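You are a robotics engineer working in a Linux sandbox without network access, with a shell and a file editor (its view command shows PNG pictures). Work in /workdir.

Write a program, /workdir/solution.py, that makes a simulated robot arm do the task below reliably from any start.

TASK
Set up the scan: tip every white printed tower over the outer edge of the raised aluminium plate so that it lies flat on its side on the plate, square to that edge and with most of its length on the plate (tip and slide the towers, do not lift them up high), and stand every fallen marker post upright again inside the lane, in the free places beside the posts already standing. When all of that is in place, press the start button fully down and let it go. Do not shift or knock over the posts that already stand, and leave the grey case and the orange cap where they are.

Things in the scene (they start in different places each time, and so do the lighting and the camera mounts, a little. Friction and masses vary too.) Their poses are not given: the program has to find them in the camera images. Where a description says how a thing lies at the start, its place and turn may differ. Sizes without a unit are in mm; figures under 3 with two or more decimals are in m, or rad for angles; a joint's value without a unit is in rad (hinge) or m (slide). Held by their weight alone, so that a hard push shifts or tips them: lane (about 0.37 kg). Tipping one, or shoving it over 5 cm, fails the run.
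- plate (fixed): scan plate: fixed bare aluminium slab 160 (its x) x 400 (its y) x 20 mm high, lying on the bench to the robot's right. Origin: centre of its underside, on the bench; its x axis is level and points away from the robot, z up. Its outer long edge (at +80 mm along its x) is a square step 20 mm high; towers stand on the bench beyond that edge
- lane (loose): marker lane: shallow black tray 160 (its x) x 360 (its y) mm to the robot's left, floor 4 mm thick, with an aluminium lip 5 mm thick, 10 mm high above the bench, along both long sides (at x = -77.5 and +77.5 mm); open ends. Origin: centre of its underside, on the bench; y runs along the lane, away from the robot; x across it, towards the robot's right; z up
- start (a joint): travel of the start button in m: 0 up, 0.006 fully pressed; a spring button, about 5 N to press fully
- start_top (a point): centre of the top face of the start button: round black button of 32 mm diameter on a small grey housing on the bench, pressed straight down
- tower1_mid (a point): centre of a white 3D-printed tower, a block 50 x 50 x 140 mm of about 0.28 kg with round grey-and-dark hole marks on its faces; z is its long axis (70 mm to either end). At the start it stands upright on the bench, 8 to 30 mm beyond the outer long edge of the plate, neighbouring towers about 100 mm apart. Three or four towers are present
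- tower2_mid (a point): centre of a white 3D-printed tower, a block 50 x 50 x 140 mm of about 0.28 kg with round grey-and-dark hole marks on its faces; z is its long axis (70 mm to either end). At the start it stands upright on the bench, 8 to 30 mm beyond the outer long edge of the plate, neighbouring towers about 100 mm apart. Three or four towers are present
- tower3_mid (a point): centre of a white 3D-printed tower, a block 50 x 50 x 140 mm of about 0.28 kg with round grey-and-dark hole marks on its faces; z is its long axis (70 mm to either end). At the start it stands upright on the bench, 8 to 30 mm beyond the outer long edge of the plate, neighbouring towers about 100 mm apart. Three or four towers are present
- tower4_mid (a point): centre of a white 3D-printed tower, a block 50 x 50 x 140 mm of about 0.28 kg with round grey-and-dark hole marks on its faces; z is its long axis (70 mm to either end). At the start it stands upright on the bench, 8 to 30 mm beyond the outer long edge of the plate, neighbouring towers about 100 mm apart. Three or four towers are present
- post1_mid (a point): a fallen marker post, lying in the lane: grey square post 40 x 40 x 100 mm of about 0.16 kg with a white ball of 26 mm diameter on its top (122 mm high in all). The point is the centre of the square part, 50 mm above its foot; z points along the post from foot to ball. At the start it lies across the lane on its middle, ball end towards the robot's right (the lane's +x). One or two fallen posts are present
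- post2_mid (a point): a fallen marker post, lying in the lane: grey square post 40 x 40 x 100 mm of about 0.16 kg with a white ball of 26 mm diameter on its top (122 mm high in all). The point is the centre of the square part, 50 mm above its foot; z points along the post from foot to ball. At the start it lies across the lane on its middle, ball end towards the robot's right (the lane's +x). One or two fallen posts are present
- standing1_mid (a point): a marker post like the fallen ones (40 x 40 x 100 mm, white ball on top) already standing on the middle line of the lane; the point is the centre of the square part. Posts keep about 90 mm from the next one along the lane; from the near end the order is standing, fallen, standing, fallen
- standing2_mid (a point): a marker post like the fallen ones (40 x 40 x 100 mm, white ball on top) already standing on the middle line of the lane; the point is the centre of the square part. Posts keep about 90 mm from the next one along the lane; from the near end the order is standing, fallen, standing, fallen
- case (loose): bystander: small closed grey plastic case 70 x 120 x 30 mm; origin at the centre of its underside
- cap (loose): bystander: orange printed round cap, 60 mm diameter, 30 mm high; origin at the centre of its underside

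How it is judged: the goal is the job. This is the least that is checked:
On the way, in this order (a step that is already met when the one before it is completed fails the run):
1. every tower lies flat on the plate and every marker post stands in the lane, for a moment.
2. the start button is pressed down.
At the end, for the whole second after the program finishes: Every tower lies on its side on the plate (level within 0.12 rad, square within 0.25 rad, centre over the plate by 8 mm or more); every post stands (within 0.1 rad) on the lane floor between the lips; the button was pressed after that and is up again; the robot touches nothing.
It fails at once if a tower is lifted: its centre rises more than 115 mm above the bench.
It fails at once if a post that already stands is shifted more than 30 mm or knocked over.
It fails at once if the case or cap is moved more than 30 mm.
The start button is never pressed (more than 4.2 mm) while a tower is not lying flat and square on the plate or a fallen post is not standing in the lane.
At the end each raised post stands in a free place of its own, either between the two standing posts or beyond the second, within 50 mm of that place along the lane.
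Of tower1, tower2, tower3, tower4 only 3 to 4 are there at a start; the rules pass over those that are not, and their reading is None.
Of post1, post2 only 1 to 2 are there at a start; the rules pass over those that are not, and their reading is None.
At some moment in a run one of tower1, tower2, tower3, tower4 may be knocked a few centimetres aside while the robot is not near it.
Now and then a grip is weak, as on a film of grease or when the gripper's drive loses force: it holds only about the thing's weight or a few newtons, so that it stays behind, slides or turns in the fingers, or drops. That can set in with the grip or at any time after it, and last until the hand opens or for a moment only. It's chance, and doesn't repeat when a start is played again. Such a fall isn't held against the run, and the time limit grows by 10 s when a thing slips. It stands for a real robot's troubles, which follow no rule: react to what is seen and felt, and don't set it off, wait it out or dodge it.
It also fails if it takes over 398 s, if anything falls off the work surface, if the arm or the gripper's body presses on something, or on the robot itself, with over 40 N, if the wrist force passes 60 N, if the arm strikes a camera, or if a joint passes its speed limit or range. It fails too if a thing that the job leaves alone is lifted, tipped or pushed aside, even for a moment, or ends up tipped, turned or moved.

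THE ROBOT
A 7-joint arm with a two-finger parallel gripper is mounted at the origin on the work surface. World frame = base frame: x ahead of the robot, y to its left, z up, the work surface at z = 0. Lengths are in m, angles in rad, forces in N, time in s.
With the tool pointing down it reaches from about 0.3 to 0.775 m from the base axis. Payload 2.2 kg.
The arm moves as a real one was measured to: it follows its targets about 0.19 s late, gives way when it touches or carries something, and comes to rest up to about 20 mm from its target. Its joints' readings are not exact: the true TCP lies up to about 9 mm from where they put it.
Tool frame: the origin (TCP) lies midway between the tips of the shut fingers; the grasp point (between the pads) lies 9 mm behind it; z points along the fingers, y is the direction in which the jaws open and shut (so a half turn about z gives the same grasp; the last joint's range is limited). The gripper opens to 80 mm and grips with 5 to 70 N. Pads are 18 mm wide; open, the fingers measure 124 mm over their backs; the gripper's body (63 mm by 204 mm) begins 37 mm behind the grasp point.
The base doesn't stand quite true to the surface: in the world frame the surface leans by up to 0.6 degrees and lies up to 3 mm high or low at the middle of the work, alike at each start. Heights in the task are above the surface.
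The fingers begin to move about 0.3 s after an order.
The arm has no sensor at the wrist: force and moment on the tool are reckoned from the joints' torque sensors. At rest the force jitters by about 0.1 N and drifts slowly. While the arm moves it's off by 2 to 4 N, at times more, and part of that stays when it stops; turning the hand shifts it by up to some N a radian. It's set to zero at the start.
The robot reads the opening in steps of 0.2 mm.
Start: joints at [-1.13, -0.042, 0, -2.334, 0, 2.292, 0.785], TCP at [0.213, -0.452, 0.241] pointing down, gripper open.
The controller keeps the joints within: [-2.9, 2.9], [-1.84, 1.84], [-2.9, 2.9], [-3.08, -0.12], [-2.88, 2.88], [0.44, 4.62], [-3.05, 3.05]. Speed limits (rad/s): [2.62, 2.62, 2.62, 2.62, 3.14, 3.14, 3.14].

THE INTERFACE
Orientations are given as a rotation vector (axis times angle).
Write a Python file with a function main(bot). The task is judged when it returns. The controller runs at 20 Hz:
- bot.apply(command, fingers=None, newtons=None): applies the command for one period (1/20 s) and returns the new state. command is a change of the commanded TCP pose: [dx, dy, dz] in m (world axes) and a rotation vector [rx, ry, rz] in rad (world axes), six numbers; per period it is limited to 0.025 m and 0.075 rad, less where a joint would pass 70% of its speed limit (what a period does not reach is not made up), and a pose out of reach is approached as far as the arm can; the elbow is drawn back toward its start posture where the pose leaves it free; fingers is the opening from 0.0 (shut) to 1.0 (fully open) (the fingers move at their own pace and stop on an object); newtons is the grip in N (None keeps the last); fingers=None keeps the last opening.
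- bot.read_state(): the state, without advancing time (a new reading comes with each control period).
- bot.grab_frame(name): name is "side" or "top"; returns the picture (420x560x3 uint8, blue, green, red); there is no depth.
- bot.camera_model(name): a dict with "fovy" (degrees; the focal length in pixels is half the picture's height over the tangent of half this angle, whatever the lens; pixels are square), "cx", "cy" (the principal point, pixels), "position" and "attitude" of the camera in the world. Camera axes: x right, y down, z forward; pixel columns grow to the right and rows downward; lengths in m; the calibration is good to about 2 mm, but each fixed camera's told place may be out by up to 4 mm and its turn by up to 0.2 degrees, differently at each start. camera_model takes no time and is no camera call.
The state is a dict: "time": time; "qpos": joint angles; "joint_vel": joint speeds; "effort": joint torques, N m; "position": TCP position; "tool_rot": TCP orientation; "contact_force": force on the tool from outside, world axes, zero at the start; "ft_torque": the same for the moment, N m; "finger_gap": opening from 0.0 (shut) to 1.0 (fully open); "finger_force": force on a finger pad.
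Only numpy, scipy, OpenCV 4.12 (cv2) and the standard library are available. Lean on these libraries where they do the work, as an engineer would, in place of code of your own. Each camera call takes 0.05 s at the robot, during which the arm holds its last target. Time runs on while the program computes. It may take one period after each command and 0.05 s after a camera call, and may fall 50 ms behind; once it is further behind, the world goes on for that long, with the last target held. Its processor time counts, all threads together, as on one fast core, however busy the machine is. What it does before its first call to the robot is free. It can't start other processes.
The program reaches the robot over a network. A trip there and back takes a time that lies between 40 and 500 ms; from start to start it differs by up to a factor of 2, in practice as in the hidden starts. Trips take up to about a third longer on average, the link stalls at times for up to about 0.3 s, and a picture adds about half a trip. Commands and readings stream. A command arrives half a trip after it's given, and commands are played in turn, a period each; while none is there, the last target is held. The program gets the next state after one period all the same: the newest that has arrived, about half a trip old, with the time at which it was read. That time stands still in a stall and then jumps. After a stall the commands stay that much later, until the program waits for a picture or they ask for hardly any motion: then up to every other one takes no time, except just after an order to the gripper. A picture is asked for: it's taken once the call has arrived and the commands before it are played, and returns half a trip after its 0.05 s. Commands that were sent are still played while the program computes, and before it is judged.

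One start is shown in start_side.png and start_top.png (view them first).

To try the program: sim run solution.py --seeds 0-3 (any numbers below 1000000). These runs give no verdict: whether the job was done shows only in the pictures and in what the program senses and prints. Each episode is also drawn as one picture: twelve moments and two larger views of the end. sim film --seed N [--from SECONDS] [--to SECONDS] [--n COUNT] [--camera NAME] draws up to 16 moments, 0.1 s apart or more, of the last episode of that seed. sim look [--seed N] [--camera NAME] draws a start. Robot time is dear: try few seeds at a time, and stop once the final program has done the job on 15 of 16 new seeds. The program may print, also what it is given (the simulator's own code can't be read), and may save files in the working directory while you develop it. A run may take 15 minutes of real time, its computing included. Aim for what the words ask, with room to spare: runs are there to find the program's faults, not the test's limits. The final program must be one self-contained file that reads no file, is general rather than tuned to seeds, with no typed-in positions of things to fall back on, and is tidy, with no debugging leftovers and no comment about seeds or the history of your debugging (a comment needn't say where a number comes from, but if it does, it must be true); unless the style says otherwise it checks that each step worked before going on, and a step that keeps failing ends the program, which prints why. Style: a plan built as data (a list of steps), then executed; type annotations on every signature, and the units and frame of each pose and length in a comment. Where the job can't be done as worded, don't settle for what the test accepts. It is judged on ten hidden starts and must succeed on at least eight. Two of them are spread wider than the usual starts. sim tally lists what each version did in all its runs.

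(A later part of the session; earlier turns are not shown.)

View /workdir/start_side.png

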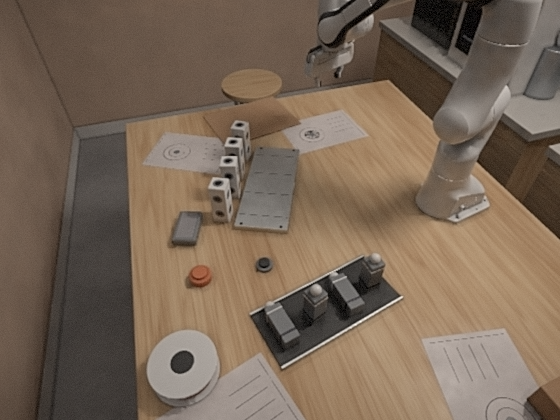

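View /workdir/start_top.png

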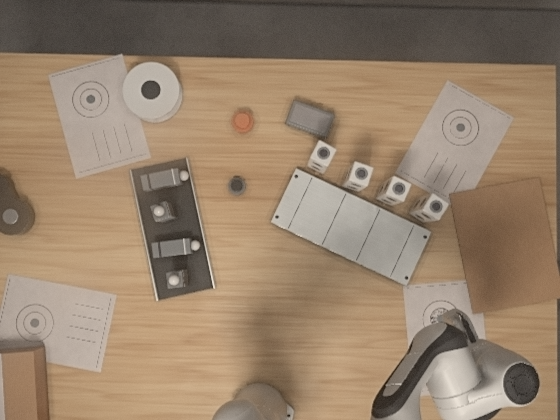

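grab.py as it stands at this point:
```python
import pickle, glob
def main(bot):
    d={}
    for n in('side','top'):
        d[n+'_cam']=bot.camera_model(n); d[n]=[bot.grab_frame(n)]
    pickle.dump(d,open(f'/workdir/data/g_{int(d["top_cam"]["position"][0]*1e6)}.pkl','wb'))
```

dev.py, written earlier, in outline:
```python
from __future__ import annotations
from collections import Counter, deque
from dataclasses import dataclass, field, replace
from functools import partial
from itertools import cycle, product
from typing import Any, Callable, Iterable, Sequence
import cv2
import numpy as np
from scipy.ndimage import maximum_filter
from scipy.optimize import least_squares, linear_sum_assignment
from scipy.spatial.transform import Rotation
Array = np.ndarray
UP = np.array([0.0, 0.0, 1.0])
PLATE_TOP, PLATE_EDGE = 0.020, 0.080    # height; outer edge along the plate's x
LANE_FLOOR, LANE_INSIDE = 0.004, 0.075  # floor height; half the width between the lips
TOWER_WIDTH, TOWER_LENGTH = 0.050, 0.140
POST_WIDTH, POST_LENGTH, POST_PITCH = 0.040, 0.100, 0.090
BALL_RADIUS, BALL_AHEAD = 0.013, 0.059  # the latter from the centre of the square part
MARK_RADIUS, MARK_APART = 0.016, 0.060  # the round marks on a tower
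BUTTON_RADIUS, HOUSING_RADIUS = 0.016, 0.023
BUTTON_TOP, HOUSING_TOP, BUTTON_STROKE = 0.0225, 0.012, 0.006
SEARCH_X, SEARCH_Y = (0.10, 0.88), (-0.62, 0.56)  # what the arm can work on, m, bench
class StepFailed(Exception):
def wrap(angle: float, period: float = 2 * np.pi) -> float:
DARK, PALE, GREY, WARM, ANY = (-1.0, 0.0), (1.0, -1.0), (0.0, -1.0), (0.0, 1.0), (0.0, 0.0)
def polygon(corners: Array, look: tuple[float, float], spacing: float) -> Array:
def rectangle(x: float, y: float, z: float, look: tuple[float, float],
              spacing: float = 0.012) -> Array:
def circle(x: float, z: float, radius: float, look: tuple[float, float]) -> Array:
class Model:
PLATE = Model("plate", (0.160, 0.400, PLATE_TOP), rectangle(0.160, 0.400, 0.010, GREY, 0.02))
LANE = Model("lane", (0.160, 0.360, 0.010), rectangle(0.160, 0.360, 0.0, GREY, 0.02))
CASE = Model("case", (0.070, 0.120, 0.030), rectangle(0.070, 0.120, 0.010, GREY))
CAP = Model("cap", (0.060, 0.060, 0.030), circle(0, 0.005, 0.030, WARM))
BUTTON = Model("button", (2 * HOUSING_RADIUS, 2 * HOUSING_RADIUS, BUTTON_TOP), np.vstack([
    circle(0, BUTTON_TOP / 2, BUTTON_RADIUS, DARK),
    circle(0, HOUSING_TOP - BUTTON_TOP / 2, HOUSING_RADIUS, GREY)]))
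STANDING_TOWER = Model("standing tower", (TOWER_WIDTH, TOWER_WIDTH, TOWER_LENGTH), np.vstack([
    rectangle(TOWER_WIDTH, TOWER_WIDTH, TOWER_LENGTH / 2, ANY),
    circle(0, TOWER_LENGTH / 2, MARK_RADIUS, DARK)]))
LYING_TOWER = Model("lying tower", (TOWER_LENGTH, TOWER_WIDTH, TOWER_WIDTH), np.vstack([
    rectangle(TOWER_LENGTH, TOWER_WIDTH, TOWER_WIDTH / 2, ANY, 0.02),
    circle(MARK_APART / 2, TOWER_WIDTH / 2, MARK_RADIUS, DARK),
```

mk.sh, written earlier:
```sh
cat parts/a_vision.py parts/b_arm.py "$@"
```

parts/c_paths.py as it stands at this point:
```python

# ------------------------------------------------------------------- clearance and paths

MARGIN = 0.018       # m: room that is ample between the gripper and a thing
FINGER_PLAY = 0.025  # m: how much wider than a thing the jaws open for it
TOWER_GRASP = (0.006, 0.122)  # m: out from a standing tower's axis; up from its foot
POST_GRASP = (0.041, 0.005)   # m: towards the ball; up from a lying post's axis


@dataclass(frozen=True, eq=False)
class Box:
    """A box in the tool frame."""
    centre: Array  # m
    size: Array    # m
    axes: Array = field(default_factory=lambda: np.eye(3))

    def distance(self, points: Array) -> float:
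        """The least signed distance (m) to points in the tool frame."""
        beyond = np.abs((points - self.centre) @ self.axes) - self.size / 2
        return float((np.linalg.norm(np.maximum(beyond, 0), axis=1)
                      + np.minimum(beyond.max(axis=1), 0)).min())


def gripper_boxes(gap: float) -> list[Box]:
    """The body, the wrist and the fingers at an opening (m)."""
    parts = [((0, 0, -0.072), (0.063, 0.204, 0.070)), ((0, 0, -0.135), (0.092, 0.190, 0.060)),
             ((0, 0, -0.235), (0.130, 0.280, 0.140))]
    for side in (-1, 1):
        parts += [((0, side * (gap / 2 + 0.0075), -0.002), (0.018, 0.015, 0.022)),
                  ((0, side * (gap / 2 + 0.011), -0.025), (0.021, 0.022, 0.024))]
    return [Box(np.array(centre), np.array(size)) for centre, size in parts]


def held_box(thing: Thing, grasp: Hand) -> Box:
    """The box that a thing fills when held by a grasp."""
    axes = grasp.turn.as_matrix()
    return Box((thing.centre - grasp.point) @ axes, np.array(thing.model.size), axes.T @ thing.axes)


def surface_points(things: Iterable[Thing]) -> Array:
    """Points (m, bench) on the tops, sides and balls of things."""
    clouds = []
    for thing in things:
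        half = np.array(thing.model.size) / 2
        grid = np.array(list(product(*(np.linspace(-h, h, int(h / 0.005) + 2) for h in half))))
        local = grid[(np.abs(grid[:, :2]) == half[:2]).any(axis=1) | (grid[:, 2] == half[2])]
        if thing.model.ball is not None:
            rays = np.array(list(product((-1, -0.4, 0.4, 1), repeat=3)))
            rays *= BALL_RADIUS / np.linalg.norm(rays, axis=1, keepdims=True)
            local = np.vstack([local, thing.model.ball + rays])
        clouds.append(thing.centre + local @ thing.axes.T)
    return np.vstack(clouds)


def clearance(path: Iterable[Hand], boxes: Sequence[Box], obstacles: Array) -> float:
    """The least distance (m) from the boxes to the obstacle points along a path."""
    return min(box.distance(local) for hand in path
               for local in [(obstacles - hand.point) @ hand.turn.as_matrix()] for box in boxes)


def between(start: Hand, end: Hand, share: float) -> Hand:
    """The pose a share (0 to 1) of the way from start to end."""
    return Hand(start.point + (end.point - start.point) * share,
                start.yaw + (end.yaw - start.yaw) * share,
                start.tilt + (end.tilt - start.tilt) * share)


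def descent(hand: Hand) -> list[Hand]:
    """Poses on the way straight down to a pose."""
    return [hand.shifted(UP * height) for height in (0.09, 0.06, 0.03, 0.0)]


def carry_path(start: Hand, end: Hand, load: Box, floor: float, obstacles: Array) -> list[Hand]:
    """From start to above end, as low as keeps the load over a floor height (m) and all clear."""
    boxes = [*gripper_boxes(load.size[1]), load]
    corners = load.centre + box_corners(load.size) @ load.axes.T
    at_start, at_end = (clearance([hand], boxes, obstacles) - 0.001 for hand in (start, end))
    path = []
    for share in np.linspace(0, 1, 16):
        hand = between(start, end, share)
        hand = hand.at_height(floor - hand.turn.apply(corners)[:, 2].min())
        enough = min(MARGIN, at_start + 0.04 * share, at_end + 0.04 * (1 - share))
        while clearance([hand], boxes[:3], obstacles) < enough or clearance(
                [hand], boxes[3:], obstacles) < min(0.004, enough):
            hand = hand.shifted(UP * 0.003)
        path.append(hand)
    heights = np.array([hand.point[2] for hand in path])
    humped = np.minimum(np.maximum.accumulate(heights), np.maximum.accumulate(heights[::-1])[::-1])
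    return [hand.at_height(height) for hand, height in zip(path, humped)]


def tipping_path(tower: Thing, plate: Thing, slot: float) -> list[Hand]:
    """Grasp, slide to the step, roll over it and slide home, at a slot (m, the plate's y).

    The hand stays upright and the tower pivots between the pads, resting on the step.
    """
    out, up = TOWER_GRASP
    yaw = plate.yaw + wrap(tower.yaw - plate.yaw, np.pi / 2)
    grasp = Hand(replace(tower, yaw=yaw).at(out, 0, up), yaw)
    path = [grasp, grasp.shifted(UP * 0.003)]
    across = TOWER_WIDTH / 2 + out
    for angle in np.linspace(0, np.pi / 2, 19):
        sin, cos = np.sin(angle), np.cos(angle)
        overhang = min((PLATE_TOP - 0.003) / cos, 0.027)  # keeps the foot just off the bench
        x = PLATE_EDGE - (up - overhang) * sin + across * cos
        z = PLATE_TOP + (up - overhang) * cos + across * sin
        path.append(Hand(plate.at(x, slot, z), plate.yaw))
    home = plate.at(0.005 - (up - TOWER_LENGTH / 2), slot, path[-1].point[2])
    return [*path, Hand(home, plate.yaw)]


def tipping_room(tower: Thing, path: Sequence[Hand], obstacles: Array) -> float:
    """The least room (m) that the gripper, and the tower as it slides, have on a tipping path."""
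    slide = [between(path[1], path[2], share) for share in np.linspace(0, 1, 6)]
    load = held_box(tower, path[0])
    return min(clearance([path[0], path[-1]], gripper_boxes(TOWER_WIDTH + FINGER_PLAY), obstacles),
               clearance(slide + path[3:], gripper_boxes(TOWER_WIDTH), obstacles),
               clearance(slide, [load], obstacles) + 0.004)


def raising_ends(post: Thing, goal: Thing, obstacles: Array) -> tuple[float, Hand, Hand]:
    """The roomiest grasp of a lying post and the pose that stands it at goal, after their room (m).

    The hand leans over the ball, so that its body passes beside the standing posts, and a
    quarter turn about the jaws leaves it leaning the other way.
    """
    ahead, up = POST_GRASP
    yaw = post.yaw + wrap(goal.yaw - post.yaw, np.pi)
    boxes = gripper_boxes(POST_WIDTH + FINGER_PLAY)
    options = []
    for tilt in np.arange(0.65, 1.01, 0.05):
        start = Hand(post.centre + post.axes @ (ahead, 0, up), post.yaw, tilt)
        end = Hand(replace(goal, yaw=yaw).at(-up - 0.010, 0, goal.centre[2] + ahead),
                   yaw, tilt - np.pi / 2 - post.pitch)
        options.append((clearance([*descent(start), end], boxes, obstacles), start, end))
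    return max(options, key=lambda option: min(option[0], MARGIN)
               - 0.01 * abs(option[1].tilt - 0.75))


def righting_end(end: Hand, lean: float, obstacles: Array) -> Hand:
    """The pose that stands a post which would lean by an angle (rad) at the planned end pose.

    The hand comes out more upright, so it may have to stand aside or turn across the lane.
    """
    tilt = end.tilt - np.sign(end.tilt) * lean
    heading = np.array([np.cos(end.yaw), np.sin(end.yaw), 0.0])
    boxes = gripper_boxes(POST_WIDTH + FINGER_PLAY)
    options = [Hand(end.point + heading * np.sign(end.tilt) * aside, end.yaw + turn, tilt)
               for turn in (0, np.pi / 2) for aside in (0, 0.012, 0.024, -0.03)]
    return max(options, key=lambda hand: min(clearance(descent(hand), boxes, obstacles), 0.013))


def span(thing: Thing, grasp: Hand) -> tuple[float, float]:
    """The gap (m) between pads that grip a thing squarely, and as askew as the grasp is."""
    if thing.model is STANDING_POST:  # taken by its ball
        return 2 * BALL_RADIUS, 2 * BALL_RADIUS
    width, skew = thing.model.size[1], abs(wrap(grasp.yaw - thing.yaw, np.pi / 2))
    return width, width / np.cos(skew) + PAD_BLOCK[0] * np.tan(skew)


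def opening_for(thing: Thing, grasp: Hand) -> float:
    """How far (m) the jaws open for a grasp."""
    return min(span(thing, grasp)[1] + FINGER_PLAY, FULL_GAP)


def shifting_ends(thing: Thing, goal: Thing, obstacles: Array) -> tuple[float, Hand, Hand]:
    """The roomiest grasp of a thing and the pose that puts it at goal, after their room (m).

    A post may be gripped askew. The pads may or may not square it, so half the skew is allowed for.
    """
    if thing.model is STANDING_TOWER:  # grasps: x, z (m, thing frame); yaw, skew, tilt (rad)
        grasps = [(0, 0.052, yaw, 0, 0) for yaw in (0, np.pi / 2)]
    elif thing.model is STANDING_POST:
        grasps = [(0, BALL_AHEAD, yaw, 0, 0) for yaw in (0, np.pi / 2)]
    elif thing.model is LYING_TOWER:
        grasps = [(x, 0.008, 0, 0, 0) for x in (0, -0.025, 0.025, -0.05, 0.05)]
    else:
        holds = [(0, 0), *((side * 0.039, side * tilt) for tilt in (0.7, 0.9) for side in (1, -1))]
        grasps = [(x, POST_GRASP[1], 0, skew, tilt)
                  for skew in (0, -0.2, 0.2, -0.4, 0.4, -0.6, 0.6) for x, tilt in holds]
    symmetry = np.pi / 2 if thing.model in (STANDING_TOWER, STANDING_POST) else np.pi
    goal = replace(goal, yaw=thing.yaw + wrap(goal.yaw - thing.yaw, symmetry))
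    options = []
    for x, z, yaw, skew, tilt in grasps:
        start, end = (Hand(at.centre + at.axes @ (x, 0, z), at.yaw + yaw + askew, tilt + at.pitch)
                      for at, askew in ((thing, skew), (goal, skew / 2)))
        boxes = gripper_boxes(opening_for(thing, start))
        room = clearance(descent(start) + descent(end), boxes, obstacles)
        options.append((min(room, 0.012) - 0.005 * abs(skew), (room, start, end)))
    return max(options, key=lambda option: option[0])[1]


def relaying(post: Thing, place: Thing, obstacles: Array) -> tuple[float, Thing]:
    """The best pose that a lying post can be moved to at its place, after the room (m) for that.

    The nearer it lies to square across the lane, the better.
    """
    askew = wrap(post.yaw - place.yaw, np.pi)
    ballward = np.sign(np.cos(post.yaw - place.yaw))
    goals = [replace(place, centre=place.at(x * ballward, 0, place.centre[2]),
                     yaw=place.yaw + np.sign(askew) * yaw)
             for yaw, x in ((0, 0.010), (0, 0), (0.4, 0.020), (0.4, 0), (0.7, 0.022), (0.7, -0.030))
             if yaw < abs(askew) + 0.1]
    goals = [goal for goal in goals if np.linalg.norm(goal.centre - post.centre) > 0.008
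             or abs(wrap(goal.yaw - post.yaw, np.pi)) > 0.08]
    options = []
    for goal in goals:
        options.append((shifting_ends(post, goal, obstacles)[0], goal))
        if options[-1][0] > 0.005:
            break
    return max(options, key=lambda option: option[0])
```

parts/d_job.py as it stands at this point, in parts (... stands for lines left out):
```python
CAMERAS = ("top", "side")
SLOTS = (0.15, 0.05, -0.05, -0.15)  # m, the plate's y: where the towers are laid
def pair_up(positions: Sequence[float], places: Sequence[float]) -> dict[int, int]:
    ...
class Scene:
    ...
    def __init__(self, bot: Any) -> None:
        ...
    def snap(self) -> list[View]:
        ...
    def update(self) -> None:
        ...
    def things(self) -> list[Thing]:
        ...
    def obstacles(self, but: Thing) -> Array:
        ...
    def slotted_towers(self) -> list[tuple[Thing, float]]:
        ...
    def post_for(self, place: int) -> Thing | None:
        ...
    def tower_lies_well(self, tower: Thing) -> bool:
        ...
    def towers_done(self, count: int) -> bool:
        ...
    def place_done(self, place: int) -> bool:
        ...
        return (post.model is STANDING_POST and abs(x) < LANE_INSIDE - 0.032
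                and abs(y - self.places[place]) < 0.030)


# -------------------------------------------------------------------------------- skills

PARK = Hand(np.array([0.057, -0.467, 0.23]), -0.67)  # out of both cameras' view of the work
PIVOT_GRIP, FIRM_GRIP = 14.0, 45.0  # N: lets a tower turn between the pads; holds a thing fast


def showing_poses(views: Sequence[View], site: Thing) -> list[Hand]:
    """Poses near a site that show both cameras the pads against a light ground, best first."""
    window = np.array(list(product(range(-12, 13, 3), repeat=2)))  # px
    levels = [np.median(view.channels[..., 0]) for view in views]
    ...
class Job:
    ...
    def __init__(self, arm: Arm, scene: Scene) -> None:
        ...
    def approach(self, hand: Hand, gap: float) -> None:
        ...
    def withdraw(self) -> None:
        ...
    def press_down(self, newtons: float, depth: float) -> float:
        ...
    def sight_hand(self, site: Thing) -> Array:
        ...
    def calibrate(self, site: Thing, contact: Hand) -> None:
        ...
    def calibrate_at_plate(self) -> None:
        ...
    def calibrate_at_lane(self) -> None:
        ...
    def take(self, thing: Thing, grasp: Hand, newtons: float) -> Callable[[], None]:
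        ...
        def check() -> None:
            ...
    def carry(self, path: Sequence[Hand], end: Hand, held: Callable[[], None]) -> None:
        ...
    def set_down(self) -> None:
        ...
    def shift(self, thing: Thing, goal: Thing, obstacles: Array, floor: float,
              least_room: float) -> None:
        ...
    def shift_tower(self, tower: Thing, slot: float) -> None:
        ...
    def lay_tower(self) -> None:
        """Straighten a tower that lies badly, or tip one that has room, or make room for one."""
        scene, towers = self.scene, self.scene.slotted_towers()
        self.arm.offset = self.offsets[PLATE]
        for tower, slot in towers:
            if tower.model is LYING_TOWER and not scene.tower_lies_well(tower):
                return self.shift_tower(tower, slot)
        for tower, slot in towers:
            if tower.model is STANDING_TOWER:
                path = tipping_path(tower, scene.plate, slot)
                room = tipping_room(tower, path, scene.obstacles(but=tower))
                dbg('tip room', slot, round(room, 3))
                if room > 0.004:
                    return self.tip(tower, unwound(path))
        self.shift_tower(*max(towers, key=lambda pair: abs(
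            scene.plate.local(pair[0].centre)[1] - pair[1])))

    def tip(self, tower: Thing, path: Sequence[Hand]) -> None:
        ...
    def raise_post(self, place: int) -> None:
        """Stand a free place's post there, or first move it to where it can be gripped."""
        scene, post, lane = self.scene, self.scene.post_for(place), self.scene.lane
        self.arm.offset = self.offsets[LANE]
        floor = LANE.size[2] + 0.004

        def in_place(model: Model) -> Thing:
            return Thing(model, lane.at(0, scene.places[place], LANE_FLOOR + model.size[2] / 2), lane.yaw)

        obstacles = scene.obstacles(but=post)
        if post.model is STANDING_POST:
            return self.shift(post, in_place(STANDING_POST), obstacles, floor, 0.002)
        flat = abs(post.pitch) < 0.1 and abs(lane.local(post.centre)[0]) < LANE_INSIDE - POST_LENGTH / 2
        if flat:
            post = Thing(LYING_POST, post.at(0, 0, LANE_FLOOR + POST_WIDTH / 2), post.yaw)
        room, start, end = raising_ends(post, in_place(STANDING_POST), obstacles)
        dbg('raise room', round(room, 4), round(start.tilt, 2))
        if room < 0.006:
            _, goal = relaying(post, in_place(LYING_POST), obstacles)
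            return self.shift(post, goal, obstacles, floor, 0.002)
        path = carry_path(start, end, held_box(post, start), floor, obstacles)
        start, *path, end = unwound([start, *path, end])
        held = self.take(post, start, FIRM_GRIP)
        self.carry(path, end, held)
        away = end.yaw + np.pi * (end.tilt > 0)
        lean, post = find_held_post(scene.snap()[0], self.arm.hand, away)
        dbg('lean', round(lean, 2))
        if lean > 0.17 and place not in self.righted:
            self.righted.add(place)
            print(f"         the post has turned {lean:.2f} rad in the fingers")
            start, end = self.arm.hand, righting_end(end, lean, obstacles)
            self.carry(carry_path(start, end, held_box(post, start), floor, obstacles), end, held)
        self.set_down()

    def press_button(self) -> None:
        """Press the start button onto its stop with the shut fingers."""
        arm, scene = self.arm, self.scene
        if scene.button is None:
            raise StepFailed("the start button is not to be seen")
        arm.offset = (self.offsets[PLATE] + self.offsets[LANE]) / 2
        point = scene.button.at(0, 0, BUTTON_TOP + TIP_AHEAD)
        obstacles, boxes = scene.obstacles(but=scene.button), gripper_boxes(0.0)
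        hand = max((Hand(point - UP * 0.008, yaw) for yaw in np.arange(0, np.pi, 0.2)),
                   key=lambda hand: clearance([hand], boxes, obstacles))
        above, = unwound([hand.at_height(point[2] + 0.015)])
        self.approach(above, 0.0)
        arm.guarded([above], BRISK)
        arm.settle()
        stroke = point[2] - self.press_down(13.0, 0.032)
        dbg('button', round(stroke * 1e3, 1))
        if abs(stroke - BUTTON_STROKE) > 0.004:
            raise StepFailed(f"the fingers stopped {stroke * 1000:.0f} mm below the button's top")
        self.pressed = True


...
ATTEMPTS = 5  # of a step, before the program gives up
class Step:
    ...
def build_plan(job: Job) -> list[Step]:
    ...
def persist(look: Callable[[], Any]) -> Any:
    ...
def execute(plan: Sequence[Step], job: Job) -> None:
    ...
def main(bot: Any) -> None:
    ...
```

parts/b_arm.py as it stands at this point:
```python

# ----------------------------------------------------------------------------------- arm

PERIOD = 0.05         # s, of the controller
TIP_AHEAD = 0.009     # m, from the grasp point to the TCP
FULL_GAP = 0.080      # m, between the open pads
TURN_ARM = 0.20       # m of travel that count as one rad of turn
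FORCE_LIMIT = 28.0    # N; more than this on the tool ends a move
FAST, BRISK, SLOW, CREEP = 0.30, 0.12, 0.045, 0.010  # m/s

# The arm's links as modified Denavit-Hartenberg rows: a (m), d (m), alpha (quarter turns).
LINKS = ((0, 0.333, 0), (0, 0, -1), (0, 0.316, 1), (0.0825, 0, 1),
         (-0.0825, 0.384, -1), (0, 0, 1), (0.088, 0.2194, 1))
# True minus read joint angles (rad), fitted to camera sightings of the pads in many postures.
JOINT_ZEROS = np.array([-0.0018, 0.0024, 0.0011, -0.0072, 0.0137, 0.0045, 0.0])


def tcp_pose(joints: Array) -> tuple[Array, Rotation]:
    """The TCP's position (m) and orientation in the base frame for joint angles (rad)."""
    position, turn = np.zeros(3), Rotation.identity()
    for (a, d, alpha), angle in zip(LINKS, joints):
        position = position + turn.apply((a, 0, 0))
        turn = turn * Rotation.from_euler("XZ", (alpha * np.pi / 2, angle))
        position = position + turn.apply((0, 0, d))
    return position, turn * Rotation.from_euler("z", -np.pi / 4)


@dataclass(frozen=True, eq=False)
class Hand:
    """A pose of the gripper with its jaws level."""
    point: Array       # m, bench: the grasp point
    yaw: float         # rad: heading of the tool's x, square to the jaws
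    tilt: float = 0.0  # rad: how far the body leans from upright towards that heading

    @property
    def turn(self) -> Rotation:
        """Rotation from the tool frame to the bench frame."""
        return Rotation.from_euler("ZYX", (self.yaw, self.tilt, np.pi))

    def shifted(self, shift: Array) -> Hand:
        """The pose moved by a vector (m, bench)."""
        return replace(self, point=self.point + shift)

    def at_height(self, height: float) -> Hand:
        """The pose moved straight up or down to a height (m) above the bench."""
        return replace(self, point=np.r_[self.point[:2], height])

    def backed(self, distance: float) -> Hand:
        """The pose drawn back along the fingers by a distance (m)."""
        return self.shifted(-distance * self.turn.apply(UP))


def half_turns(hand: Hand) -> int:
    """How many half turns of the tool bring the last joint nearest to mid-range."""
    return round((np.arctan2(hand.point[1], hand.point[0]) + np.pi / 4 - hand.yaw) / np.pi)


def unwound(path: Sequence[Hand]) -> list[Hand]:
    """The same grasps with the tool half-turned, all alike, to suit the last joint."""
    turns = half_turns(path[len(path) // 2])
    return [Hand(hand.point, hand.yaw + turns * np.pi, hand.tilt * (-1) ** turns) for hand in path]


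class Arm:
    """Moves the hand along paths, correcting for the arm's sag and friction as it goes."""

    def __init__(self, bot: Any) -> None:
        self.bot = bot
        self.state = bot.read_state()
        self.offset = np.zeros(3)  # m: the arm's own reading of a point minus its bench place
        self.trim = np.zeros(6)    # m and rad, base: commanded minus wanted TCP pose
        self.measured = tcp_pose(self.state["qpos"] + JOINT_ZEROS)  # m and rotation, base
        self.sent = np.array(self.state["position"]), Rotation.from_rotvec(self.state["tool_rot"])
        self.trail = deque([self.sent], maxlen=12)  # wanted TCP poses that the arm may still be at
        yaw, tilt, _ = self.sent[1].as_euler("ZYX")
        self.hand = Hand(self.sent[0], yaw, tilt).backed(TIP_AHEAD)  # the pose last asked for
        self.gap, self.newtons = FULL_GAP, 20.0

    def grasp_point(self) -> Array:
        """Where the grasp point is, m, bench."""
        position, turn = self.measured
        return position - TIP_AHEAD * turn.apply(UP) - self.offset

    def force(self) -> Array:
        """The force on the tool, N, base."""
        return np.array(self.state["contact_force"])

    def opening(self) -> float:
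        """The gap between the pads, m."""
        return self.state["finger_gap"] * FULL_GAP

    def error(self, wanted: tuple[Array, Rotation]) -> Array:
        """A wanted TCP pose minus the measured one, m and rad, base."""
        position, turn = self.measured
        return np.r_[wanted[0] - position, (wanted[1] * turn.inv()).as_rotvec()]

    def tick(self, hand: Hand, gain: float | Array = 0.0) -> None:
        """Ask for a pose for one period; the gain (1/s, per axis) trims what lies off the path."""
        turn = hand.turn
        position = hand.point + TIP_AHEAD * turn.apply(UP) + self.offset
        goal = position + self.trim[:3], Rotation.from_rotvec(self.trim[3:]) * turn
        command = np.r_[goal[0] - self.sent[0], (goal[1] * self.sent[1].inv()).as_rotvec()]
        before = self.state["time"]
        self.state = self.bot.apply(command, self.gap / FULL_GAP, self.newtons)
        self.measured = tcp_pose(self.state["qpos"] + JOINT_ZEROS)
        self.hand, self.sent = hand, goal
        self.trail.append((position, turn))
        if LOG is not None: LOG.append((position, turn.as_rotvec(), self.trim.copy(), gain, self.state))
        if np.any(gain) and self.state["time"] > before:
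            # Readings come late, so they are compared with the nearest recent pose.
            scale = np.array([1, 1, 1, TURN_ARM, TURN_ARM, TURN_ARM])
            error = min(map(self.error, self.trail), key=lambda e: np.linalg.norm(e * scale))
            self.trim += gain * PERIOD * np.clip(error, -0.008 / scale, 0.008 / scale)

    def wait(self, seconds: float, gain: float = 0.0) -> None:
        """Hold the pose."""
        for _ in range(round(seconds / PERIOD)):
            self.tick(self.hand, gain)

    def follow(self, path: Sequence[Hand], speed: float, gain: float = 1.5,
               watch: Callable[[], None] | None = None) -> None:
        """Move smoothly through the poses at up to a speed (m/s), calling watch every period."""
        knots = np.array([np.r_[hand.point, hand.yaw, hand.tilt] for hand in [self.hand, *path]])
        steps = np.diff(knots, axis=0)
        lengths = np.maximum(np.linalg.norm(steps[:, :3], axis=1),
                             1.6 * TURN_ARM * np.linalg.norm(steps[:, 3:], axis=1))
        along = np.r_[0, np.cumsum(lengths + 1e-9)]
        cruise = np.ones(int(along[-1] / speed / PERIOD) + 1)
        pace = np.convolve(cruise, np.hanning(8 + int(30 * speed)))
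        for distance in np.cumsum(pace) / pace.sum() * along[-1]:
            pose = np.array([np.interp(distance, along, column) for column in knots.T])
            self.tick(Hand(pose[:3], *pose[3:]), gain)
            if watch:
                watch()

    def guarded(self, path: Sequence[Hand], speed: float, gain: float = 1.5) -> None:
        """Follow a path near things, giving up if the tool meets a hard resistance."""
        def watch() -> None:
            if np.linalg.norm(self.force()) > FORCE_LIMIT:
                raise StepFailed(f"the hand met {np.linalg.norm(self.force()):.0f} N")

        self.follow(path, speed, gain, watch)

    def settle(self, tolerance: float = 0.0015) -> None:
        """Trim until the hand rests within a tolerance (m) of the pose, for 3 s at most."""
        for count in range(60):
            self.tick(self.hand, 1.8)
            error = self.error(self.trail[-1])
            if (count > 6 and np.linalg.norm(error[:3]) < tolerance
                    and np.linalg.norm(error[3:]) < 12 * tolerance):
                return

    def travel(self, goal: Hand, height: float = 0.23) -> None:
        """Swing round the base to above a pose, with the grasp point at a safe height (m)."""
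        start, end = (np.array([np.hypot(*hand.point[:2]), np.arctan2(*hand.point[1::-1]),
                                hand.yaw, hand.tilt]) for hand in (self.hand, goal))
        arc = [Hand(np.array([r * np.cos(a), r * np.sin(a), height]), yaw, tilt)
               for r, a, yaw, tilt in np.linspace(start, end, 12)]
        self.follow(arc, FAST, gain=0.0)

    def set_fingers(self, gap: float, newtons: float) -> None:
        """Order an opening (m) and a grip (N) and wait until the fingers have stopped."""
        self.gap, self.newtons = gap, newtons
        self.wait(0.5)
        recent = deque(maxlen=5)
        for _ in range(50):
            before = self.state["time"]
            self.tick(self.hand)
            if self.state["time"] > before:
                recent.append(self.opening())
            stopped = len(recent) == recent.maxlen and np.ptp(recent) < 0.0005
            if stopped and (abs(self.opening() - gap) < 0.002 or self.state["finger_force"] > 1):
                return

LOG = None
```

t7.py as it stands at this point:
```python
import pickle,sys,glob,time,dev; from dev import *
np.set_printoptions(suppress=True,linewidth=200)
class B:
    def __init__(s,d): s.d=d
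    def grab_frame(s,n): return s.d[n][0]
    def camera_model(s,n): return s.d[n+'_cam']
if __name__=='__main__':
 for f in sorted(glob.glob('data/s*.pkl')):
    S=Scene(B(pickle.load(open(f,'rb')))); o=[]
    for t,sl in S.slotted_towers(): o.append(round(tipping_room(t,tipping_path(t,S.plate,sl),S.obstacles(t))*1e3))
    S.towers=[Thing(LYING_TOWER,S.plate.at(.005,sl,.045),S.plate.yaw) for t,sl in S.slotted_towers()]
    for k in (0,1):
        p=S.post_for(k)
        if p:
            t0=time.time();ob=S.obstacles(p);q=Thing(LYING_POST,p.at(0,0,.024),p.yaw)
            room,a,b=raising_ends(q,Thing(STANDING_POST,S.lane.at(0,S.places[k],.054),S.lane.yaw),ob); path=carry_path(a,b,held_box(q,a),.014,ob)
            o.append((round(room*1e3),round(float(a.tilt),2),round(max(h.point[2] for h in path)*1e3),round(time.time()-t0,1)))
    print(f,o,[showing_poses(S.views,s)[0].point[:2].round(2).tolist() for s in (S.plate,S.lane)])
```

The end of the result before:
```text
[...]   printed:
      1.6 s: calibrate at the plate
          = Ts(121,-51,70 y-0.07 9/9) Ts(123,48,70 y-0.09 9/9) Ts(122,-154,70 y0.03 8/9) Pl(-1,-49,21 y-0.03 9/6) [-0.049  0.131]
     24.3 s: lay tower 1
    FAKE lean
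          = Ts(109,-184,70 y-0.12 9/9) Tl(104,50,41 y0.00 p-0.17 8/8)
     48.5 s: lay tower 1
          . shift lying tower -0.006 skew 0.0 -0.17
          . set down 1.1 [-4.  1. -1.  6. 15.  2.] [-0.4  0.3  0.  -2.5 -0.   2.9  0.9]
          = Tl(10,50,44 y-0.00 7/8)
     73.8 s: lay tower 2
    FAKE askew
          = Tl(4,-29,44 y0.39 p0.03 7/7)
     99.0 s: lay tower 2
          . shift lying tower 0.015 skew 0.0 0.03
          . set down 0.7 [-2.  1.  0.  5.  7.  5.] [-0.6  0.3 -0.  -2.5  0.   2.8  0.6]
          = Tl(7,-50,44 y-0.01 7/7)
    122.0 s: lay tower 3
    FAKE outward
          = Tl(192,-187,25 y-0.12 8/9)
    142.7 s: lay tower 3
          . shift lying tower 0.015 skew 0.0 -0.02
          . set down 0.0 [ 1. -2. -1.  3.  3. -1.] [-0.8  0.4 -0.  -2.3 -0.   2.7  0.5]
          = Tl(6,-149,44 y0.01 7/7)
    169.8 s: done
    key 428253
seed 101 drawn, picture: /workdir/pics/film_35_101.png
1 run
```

```bash
cd /workdir; python3 - <<'E'
s=open('parts/c_paths.py').read()
a=s.index("def raising_ends"); b=s.index("def righting_end")
s=s[:a]+'''def overreach(hand: Hand) -> float:
    """How much further (m) than is comfortable a pose takes the wrist from the shoulder."""
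    fingers = hand.turn.apply(UP)
    offset, length, _ = LINKS[-1]
    reach = hand.point - (length - TIP_AHEAD) * fingers - LINKS[0][1] * UP
    sideways = np.linalg.norm(np.cross(reach, fingers)) - offset
    return max(0.0, float(np.hypot(reach @ fingers, sideways)) - EASY_REACH)


def raising_ends(post: Thing, goal: Thing, obstacles: Array) -> tuple[float, Hand, Hand]:
    """The best grasp of a lying post and the pose that stands it at goal, after their room (m).

    The hand leans over the ball, so that its body passes beside the standing posts, and a
    quarter turn about the jaws leaves it leaning the other way. Where that is too far to
    reach, it also swings round to lean along the lane.
    """
    ahead, up = POST_GRASP
    boxes = gripper_boxes(POST_WIDTH + FINGER_PLAY)
    options = []
    for tilt, swing in product(np.arange(0.65, 1.01, 0.05), (0, -np.pi / 2, np.pi / 2)):
        yaw = post.yaw + wrap(goal.yaw - post.yaw, np.pi) + swing
        start = Hand(post.centre + post.axes @ (ahead, 0, up), post.yaw, tilt)
        end = Hand(replace(goal, yaw=yaw).at(-up - 0.010 * np.cos(swing), 0, goal.centre[2] + ahead),
                   yaw, tilt - np.pi / 2 - post.pitch)
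        room = clearance([*descent(start), end], boxes, obstacles)
        merit = (min(room, MARGIN) - 0.01 * abs(tilt - 0.75) - 0.005 * abs(swing)
                 - 0.5 * max(overreach(start), overreach(end)))
        options.append((merit, (room, start, end)))
    return max(options, key=lambda option: option[0])[1]


'''+s[b:]
s=s.replace("TOWER_GRASP =","EASY_REACH = 0.690   # m, from shoulder to wrist; the arm is straight at 0.72\nTOWER_GRASP =",1)
s=s.replace("grasps = [(x, 0.008, 0, 0, 0) for x in (0, -0.025, 0.025, -0.05, 0.05)]","""holds = [(0, 0), (-0.05, 0), (0.05, 0), (-0.05, -0.45), (0.05, 0.45)]
        grasps = [(x, 0.008, 0, 0, tilt) for x, tilt in holds]""")
open('parts/c_paths.py','w').write(s)
s=open('parts/d_job.py').read()
a=s.index("        away = end.yaw"); b=s.index("    def press_button")
s=s[:a]+'''        self.right_post(place, end, held, obstacles)
        self.set_down()

    def right_post(self, place: int, end: Hand, held: Callable[[], None], obstacles: Array) -> None:
        """Look whether the post has turned in the fingers on its way to the end pose; undo that."""
        hand = self.arm.hand
        sight = hand.point - self.scene.views[0].camera.position
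        hidden = sight @ hand.turn.apply(UP) > np.cos(0.62) * np.linalg.norm(sight)
        if hidden or place in self.righted:
            return
        lean, post = find_held_post(self.scene.snap()[0], hand, end.yaw + np.pi * (end.tilt > 0))
        dbg('lean', round(lean, 2))
        if lean > 0.17:
            print(f"         the post has turned {lean:.2f} rad in the fingers")
            self.righted.add(place)
            end = righting_end(end, lean, obstacles)
            self.carry(carry_path(hand, end, held_box(post, hand), POST_CARRY, obstacles), end, held)

'''+s[b:]
s=s.replace("        floor = LANE.size[2] + 0.004\n","").replace("obstacles, floor, 0.002)","obstacles, POST_CARRY, 0.002)").replace("held_box(post, start), floor, obstacles)","held_box(post, start), POST_CARRY, obstacles)")
s=s.replace("PIVOT_GRIP, FIRM","POST_CARRY = 0.014  # m above the bench: a carried post stays just clear of the lane's lips\nPIVOT_GRIP, FIRM",1)
s=s.replace("dbg('raise room', round(room, 4), round(start.tilt, 2))","dbg('raise room', round(room, 4), round(start.tilt, 2), 'swing', round(end.yaw - start.yaw, 1), round(overreach(start), 3), round(overreach(end), 3))")
s=s.replace('''        for tower, slot in towers:
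            if tower.model is LYING_TOWER and not''','''        for tower, slot in towers:
            if tower.model is LYING_TOWER and not''')
open('parts/d_job.py','w').write(s)
s=open('parts/b_arm.py').read()
s=s.replace('''            if stopped and (abs(self.opening() - gap) < 0.002 or self.state["finger_force"] > 1):''','''            gripping = gap < self.opening() and self.state["finger_force"] > 1
            if stopped and (gripping or abs(self.opening() - gap) < 0.002):''')
open('parts/b_arm.py','w').write(s)
E
sh mk.sh parts/c_paths.py parts/d_job.py parts/z_dbg.py > dev.py
time (for s in $(seq 200 299); do p=$(sim look --seed $s --camera top | sed 's/picture: //'); mv $p looks/top_$s.png; done)
cat > t12.py <<'E'
from t7 import *
Ds=[pickle.load(open(f,'rb')) for f in sorted(glob.glob('data/s*.pkl'))]
told=dict(Ds[0]['top_cam'],position=np.mean([d['top_cam']['position'] for d in Ds],0),attitude=Rotation.from_rotvec([d['top_cam']['attitude'] for d in Ds]).mean().as_rotvec())
cam=told_camera(told,420); R=[]
for s in range(200,300):
    v=View.of(cam,cv2.imread(f'looks/top_{s}.png'))
    try: pl,la,ca,cp=find_slab(v,PLATE,-1),find_slab(v,LANE,1),find_slab(v,CASE),find_slab(v,CAP)
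    except StepFailed as e: print(s,e); continue
    tw=find_towers([v,v],pl);po=find_posts([v,v],la);b=find_button(v,la,tw+po+[ca,cp])
    k=[sum(t.model is m for t in tw+po) for m in (STANDING_TOWER,LYING_TOWER,STANDING_POST,LYING_POST)]
    if b is None or k[0] not in(3,4) or k[1] or k[2]!=2 or k[3] not in (1,2): print(s,k,b is None)
    far=[p for p in po if p.model is LYING_POST and la.local(p.centre)[1]>.1]
    R.append((s,*pl.centre[:2],pl.yaw,*la.centre[:2],la.yaw,*(b.centre[:2] if b else (.65,0)),overreach(Hand(la.at(-.015,.135,.095),la.yaw,-.82)) if far else 0,np.linalg.norm(pl.at(-.0,.2,0)-la.at(0,-.045,0)),support(v,b) if b else 0))
R=np.array(R);print(R.min(0).round(3),R.max(0).round(3),sep='\n');print(R[np.argsort(-R[:,9])[:4]].round(3));print(R[np.argsort(R[:,10])[:4]].round(3));print(R[np.argsort(R[:,11])[:3]].round(3))
E
python3 t12.py
```

```text
200 [3, 1, 2, 2] False
202 [4, 0, 2, 2] True
207 [4, 0, 2, 1] True
208 [5, 0, 2, 2] False
210 [4, 0, 2, 1] True
212 [5, 0, 2, 2] False
215 [5, 0, 2, 1] True
216 [5, 0, 2, 2] True
218 [5, 0, 2, 1] True
222 the cap is not to be seen
223 [4, 0, 3, 2] False
229 [4, 0, 3, 2] False
233 [4, 0, 2, 1] True
236 [4, 0, 2, 1] True
238 [5, 0, 2, 2] True
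240 [5, 0, 2, 2] True
241 [6, 0, 2, 2] True
243 [4, 1, 2, 1] False
246 [5, 0, 2, 2] True
247 [6, 0, 2, 1] True
250 [4, 0, 2, 1] True
251 [5, 0, 2, 2] True
256 [4, 0, 2, 1] True
258 [5, 0, 2, 1] True
259 [4, 0, 2, 2] True
260 [4, 0, 2, 1] True
263 [5, 0, 2, 2] True
264 [5, 0, 2, 1] True
267 [5, 0, 2, 1] True
268 [5, 0, 2, 2] True
274 the cap is not to be seen
278 [4, 0, 2, 1] True
279 [4, 0, 2, 2] True
281 [3, 0, 2, 3] False
282 [5, 0, 2, 1] True
283 [4, 0, 2, 2] True
287 [5, 0, 2, 2] True
289 [3, 0, 1, 3] False
291 [4, 0, 3, 2] True
292 [5, 0, 2, 2] True
293 [5, 0, 2, 2] True
294 [4, 0, 2, 2] True
296 [3, 0, 2, 1] True
299 [5, 0, 2, 2] True
[200.      0.349  -0.343  -0.621   0.401   0.074  -1.381   0.578  -0.135   0.      0.168   0.   ]
[299.      0.543  -0.12   -0.311   0.578   0.326  -1.069   0.727   0.111   0.034   0.438   0.741]
[[292.      0.438  -0.175  -0.385   0.572   0.286  -1.206   0.65    0.      0.034   0.26    0.   ]
 [287.      0.525  -0.133  -0.385   0.532   0.293  -1.175   0.65    0.      0.003   0.249   0.   ]
 [200.      0.442  -0.313  -0.528   0.442   0.216  -1.239   0.581  -0.071   0.      0.371   0.72 ]
 [201.      0.365  -0.261  -0.454   0.493   0.136  -1.228   0.681   0.049   0.      0.202   0.741]]
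[[215.      0.507  -0.218  -0.388   0.557   0.135  -1.225   0.65    0.      0.      0.168   0.   ]
 [246.      0.436  -0.31   -0.43    0.538   0.074  -1.118   0.65    0.      0.      0.184   0.   ]
 [211.      0.488  -0.189  -0.459   0.545   0.181  -1.235   0.711  -0.079   0.      0.191   0.672]
 [239.      0.401  -0.23   -0.489   0.55    0.148  -1.35    0.623  -0.135   0.      0.192   0.586]]
[[202.      0.386  -0.282  -0.418   0.504   0.247  -1.134   0.65    0.      0.      0.327   0.   ]
 [207.      0.403  -0.252  -0.44    0.462   0.271  -1.28    0.65    0.      0.      0.337   0.   ]
 [215.      0.507  -0.218  -0.388   0.557   0.135  -1.225   0.65    0.      0.      0.168   0.   ]]

real	2m12.433s
user	0m2.867s
sys	0m0.762s
```

```bash
cd /workdir; for s in 200 208 222 223 229 241 243 247 274 281 289 291 292 215 246 296; do sim run grab.py --seeds $s >/dev/null; mv data/g_*.pkl data/s$s.pkl; done
cat > t13.py <<'E'
from t7 import *
import dev
REC=[];_e=dev.explain
def ex(views,spots,guesses,least):
    th=_e(views,spots,guesses,least); fits=[(*fit_guess(views,s,g),s) for s,g in product(spots,guesses)]
    sc=lambda t:np.average([support(v,t) for v in views],weights=(2,1))
    rej=[a for a,t,s in fits if not any(covers(views[0].camera,o,s) or overlap(t,o) or overlap(o,t) for o in th)]
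    alt=[sc(o)-a for o in th for a,t,s in fits if t.model is not o.model and covers(views[0].camera,o,s)]
    REC.append(f"{''.join(t.model.name[0] for t in th):5} min {min(map(sc,th)):.2f} rej {max(rej,default=0):.2f} alt {min(alt):.2f}"); return th
dev.explain=ex
for f in sorted(glob.glob('data/s*.pkl')):
    REC.clear()
    try: S=Scene(B(pickle.load(open(f,'rb')))); e=(len(S.bystanders),S.button is not None)
    except StepFailed as x: e=x
    print(f[5:9],*REC[-2:],e,sep=' | ')
E
python3 t13.py; python3 -c "
import cv2,numpy as np
cv2.imwrite('pics/a.png',np.vstack([np.hstack([cv2.imread(f'looks/top_{s}.png')[60:340,80:480] for s in r]) for r in ((222,274,281,289),(223,229,243,292))]))"
```

View /workdir/pics/a.png

```text
s00. | ssss  min 0.77 rej 0.36 alt 0.36 | ssl   min 0.77 rej 0.34 alt 0.30 | (2, True)
s01. | sss   min 0.76 rej 0.43 alt 0.25 | llss  min 0.68 rej 0.30 alt 0.32 | (2, True)
s07. | sss   min 0.66 rej 0.30 alt 0.26 | ssl   min 0.76 rej 0.35 alt 0.27 | (2, True)
s08. | ssss  min 0.80 rej 0.40 alt 0.36 | llss  min 0.52 rej 0.35 alt 0.16 | (2, True)
s09. | ssss  min 0.72 rej 0.40 alt 0.29 | slsl  min 0.77 rej 0.29 alt 0.29 | (2, True)
s10. | ssss  min 0.81 rej 0.36 alt 0.35 | lsls  min 0.69 rej 0.30 alt 0.30 | (2, True)
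s11. | sss   min 0.75 rej 0.37 alt 0.33 | lss   min 0.64 rej 0.28 alt 0.27 | (2, True)
s12. | ssss  min 0.82 rej 0.46 alt 0.34 | slls  min 0.76 rej 0.33 alt 0.34 | (2, True)
s13. | sss   min 0.76 rej 0.28 alt 0.31 | llss  min 0.68 rej 0.30 alt 0.40 | (2, True)
s14. | sss   min 0.82 rej 0.37 alt 0.32 | sls   min 0.76 rej 0.34 alt 0.35 | (2, True)
s15. | ssss  min 0.86 rej 0.33 alt 0.40 | lss   min 0.75 rej 0.31 alt 0.39 | (2, True)
s16. | ssss  min 0.85 rej 0.36 alt 0.39 | lsls  min 0.75 rej 0.31 alt 0.31 | (2, True)
s17. | ssss  min 0.74 rej 0.30 alt 0.37 | sls   min 0.74 rej 0.29 alt 0.42 | (2, True)
s18. | sss   min 0.75 rej 0.44 alt 0.33 | lss   min 0.78 rej 0.35 alt 0.30 | (2, True)
s19. | sss   min 0.87 rej 0.32 alt 0.33 | lssl  min 0.72 rej 0.30 alt 0.33 | (2, True)
s20. | sss   min 0.84 rej 0.36 alt 0.42 | sls   min 0.59 rej 0.33 alt 0.17 | (2, True)
s200 | sss   min 0.82 rej 0.37 alt 0.33 | lsls  min 0.78 rej 0.30 alt 0.35 | (2, True)
s208 | ssss  min 0.84 rej 0.43 alt 0.37 | llss  min 0.62 rej 0.30 alt 0.25 | (2, True)
s21. | ssss  min 0.81 rej 0.29 alt 0.33 | lss   min 0.76 rej 0.29 alt 0.41 | (2, True)
s215 | ssss  min 0.67 rej 0.40 alt 0.19 | lss   min 0.74 rej 0.31 alt 0.28 | (2, True)
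s22. | ssss  min 0.80 rej 0.30 alt 0.34 | lss   min 0.77 rej 0.30 alt 0.34 | (2, True)
s222 | sss   min 0.79 rej 0.26 alt 0.27 | slsl  min 0.73 rej 0.32 alt 0.32 | the cap is not to be seen
s223 | ssss  min 0.82 rej 0.38 alt 0.39 | llss  min 0.69 rej 0.31 alt 0.28 | (2, True)
s229 | ssss  min 0.79 rej 0.35 alt 0.37 | lsls  min 0.74 rej 0.34 alt 0.32 | (2, True)
s241 | ssss  min 0.80 rej 0.38 alt 0.31 | slls  min 0.73 rej 0.33 alt 0.27 | (2, True)
s243 | ssss  min 0.84 rej 0.46 alt 0.28 | lss   min 0.79 rej 0.31 alt 0.36 | (2, True)
s246 | ssss  min 0.81 rej 0.37 alt 0.36 | lsls  min 0.67 rej 0.32 alt 0.30 | (2, True)
s247 | ssss  min 0.82 rej 0.42 alt 0.33 | lss   min 0.72 rej 0.33 alt 0.35 | (2, True)
s274 | ssss  min 0.72 rej 0.32 alt 0.23 | llss  min 0.70 rej 0.31 alt 0.31 | the cap is not to be seen
s281 | sss   min 0.85 rej 0.32 alt 0.40 | llss  min 0.71 rej 0.35 alt 0.35 | (2, True)
s289 | sss   min 0.82 rej 0.39 alt 0.31 | lsls  min 0.56 rej 0.28 alt 0.15 | (2, True)
s291 | sss   min 0.81 rej 0.37 alt 0.35 | llss  min 0.64 rej 0.30 alt 0.29 | (2, True)
s292 | ssss  min 0.85 rej 0.47 alt 0.30 | sls   min 0.79 rej 0.29 alt 0.40 | (2, True)
s296 | sss   min 0.70 rej 0.17 alt 0.36 | lss   min 0.73 rej 0.32 alt 0.37 | (2, False)
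```

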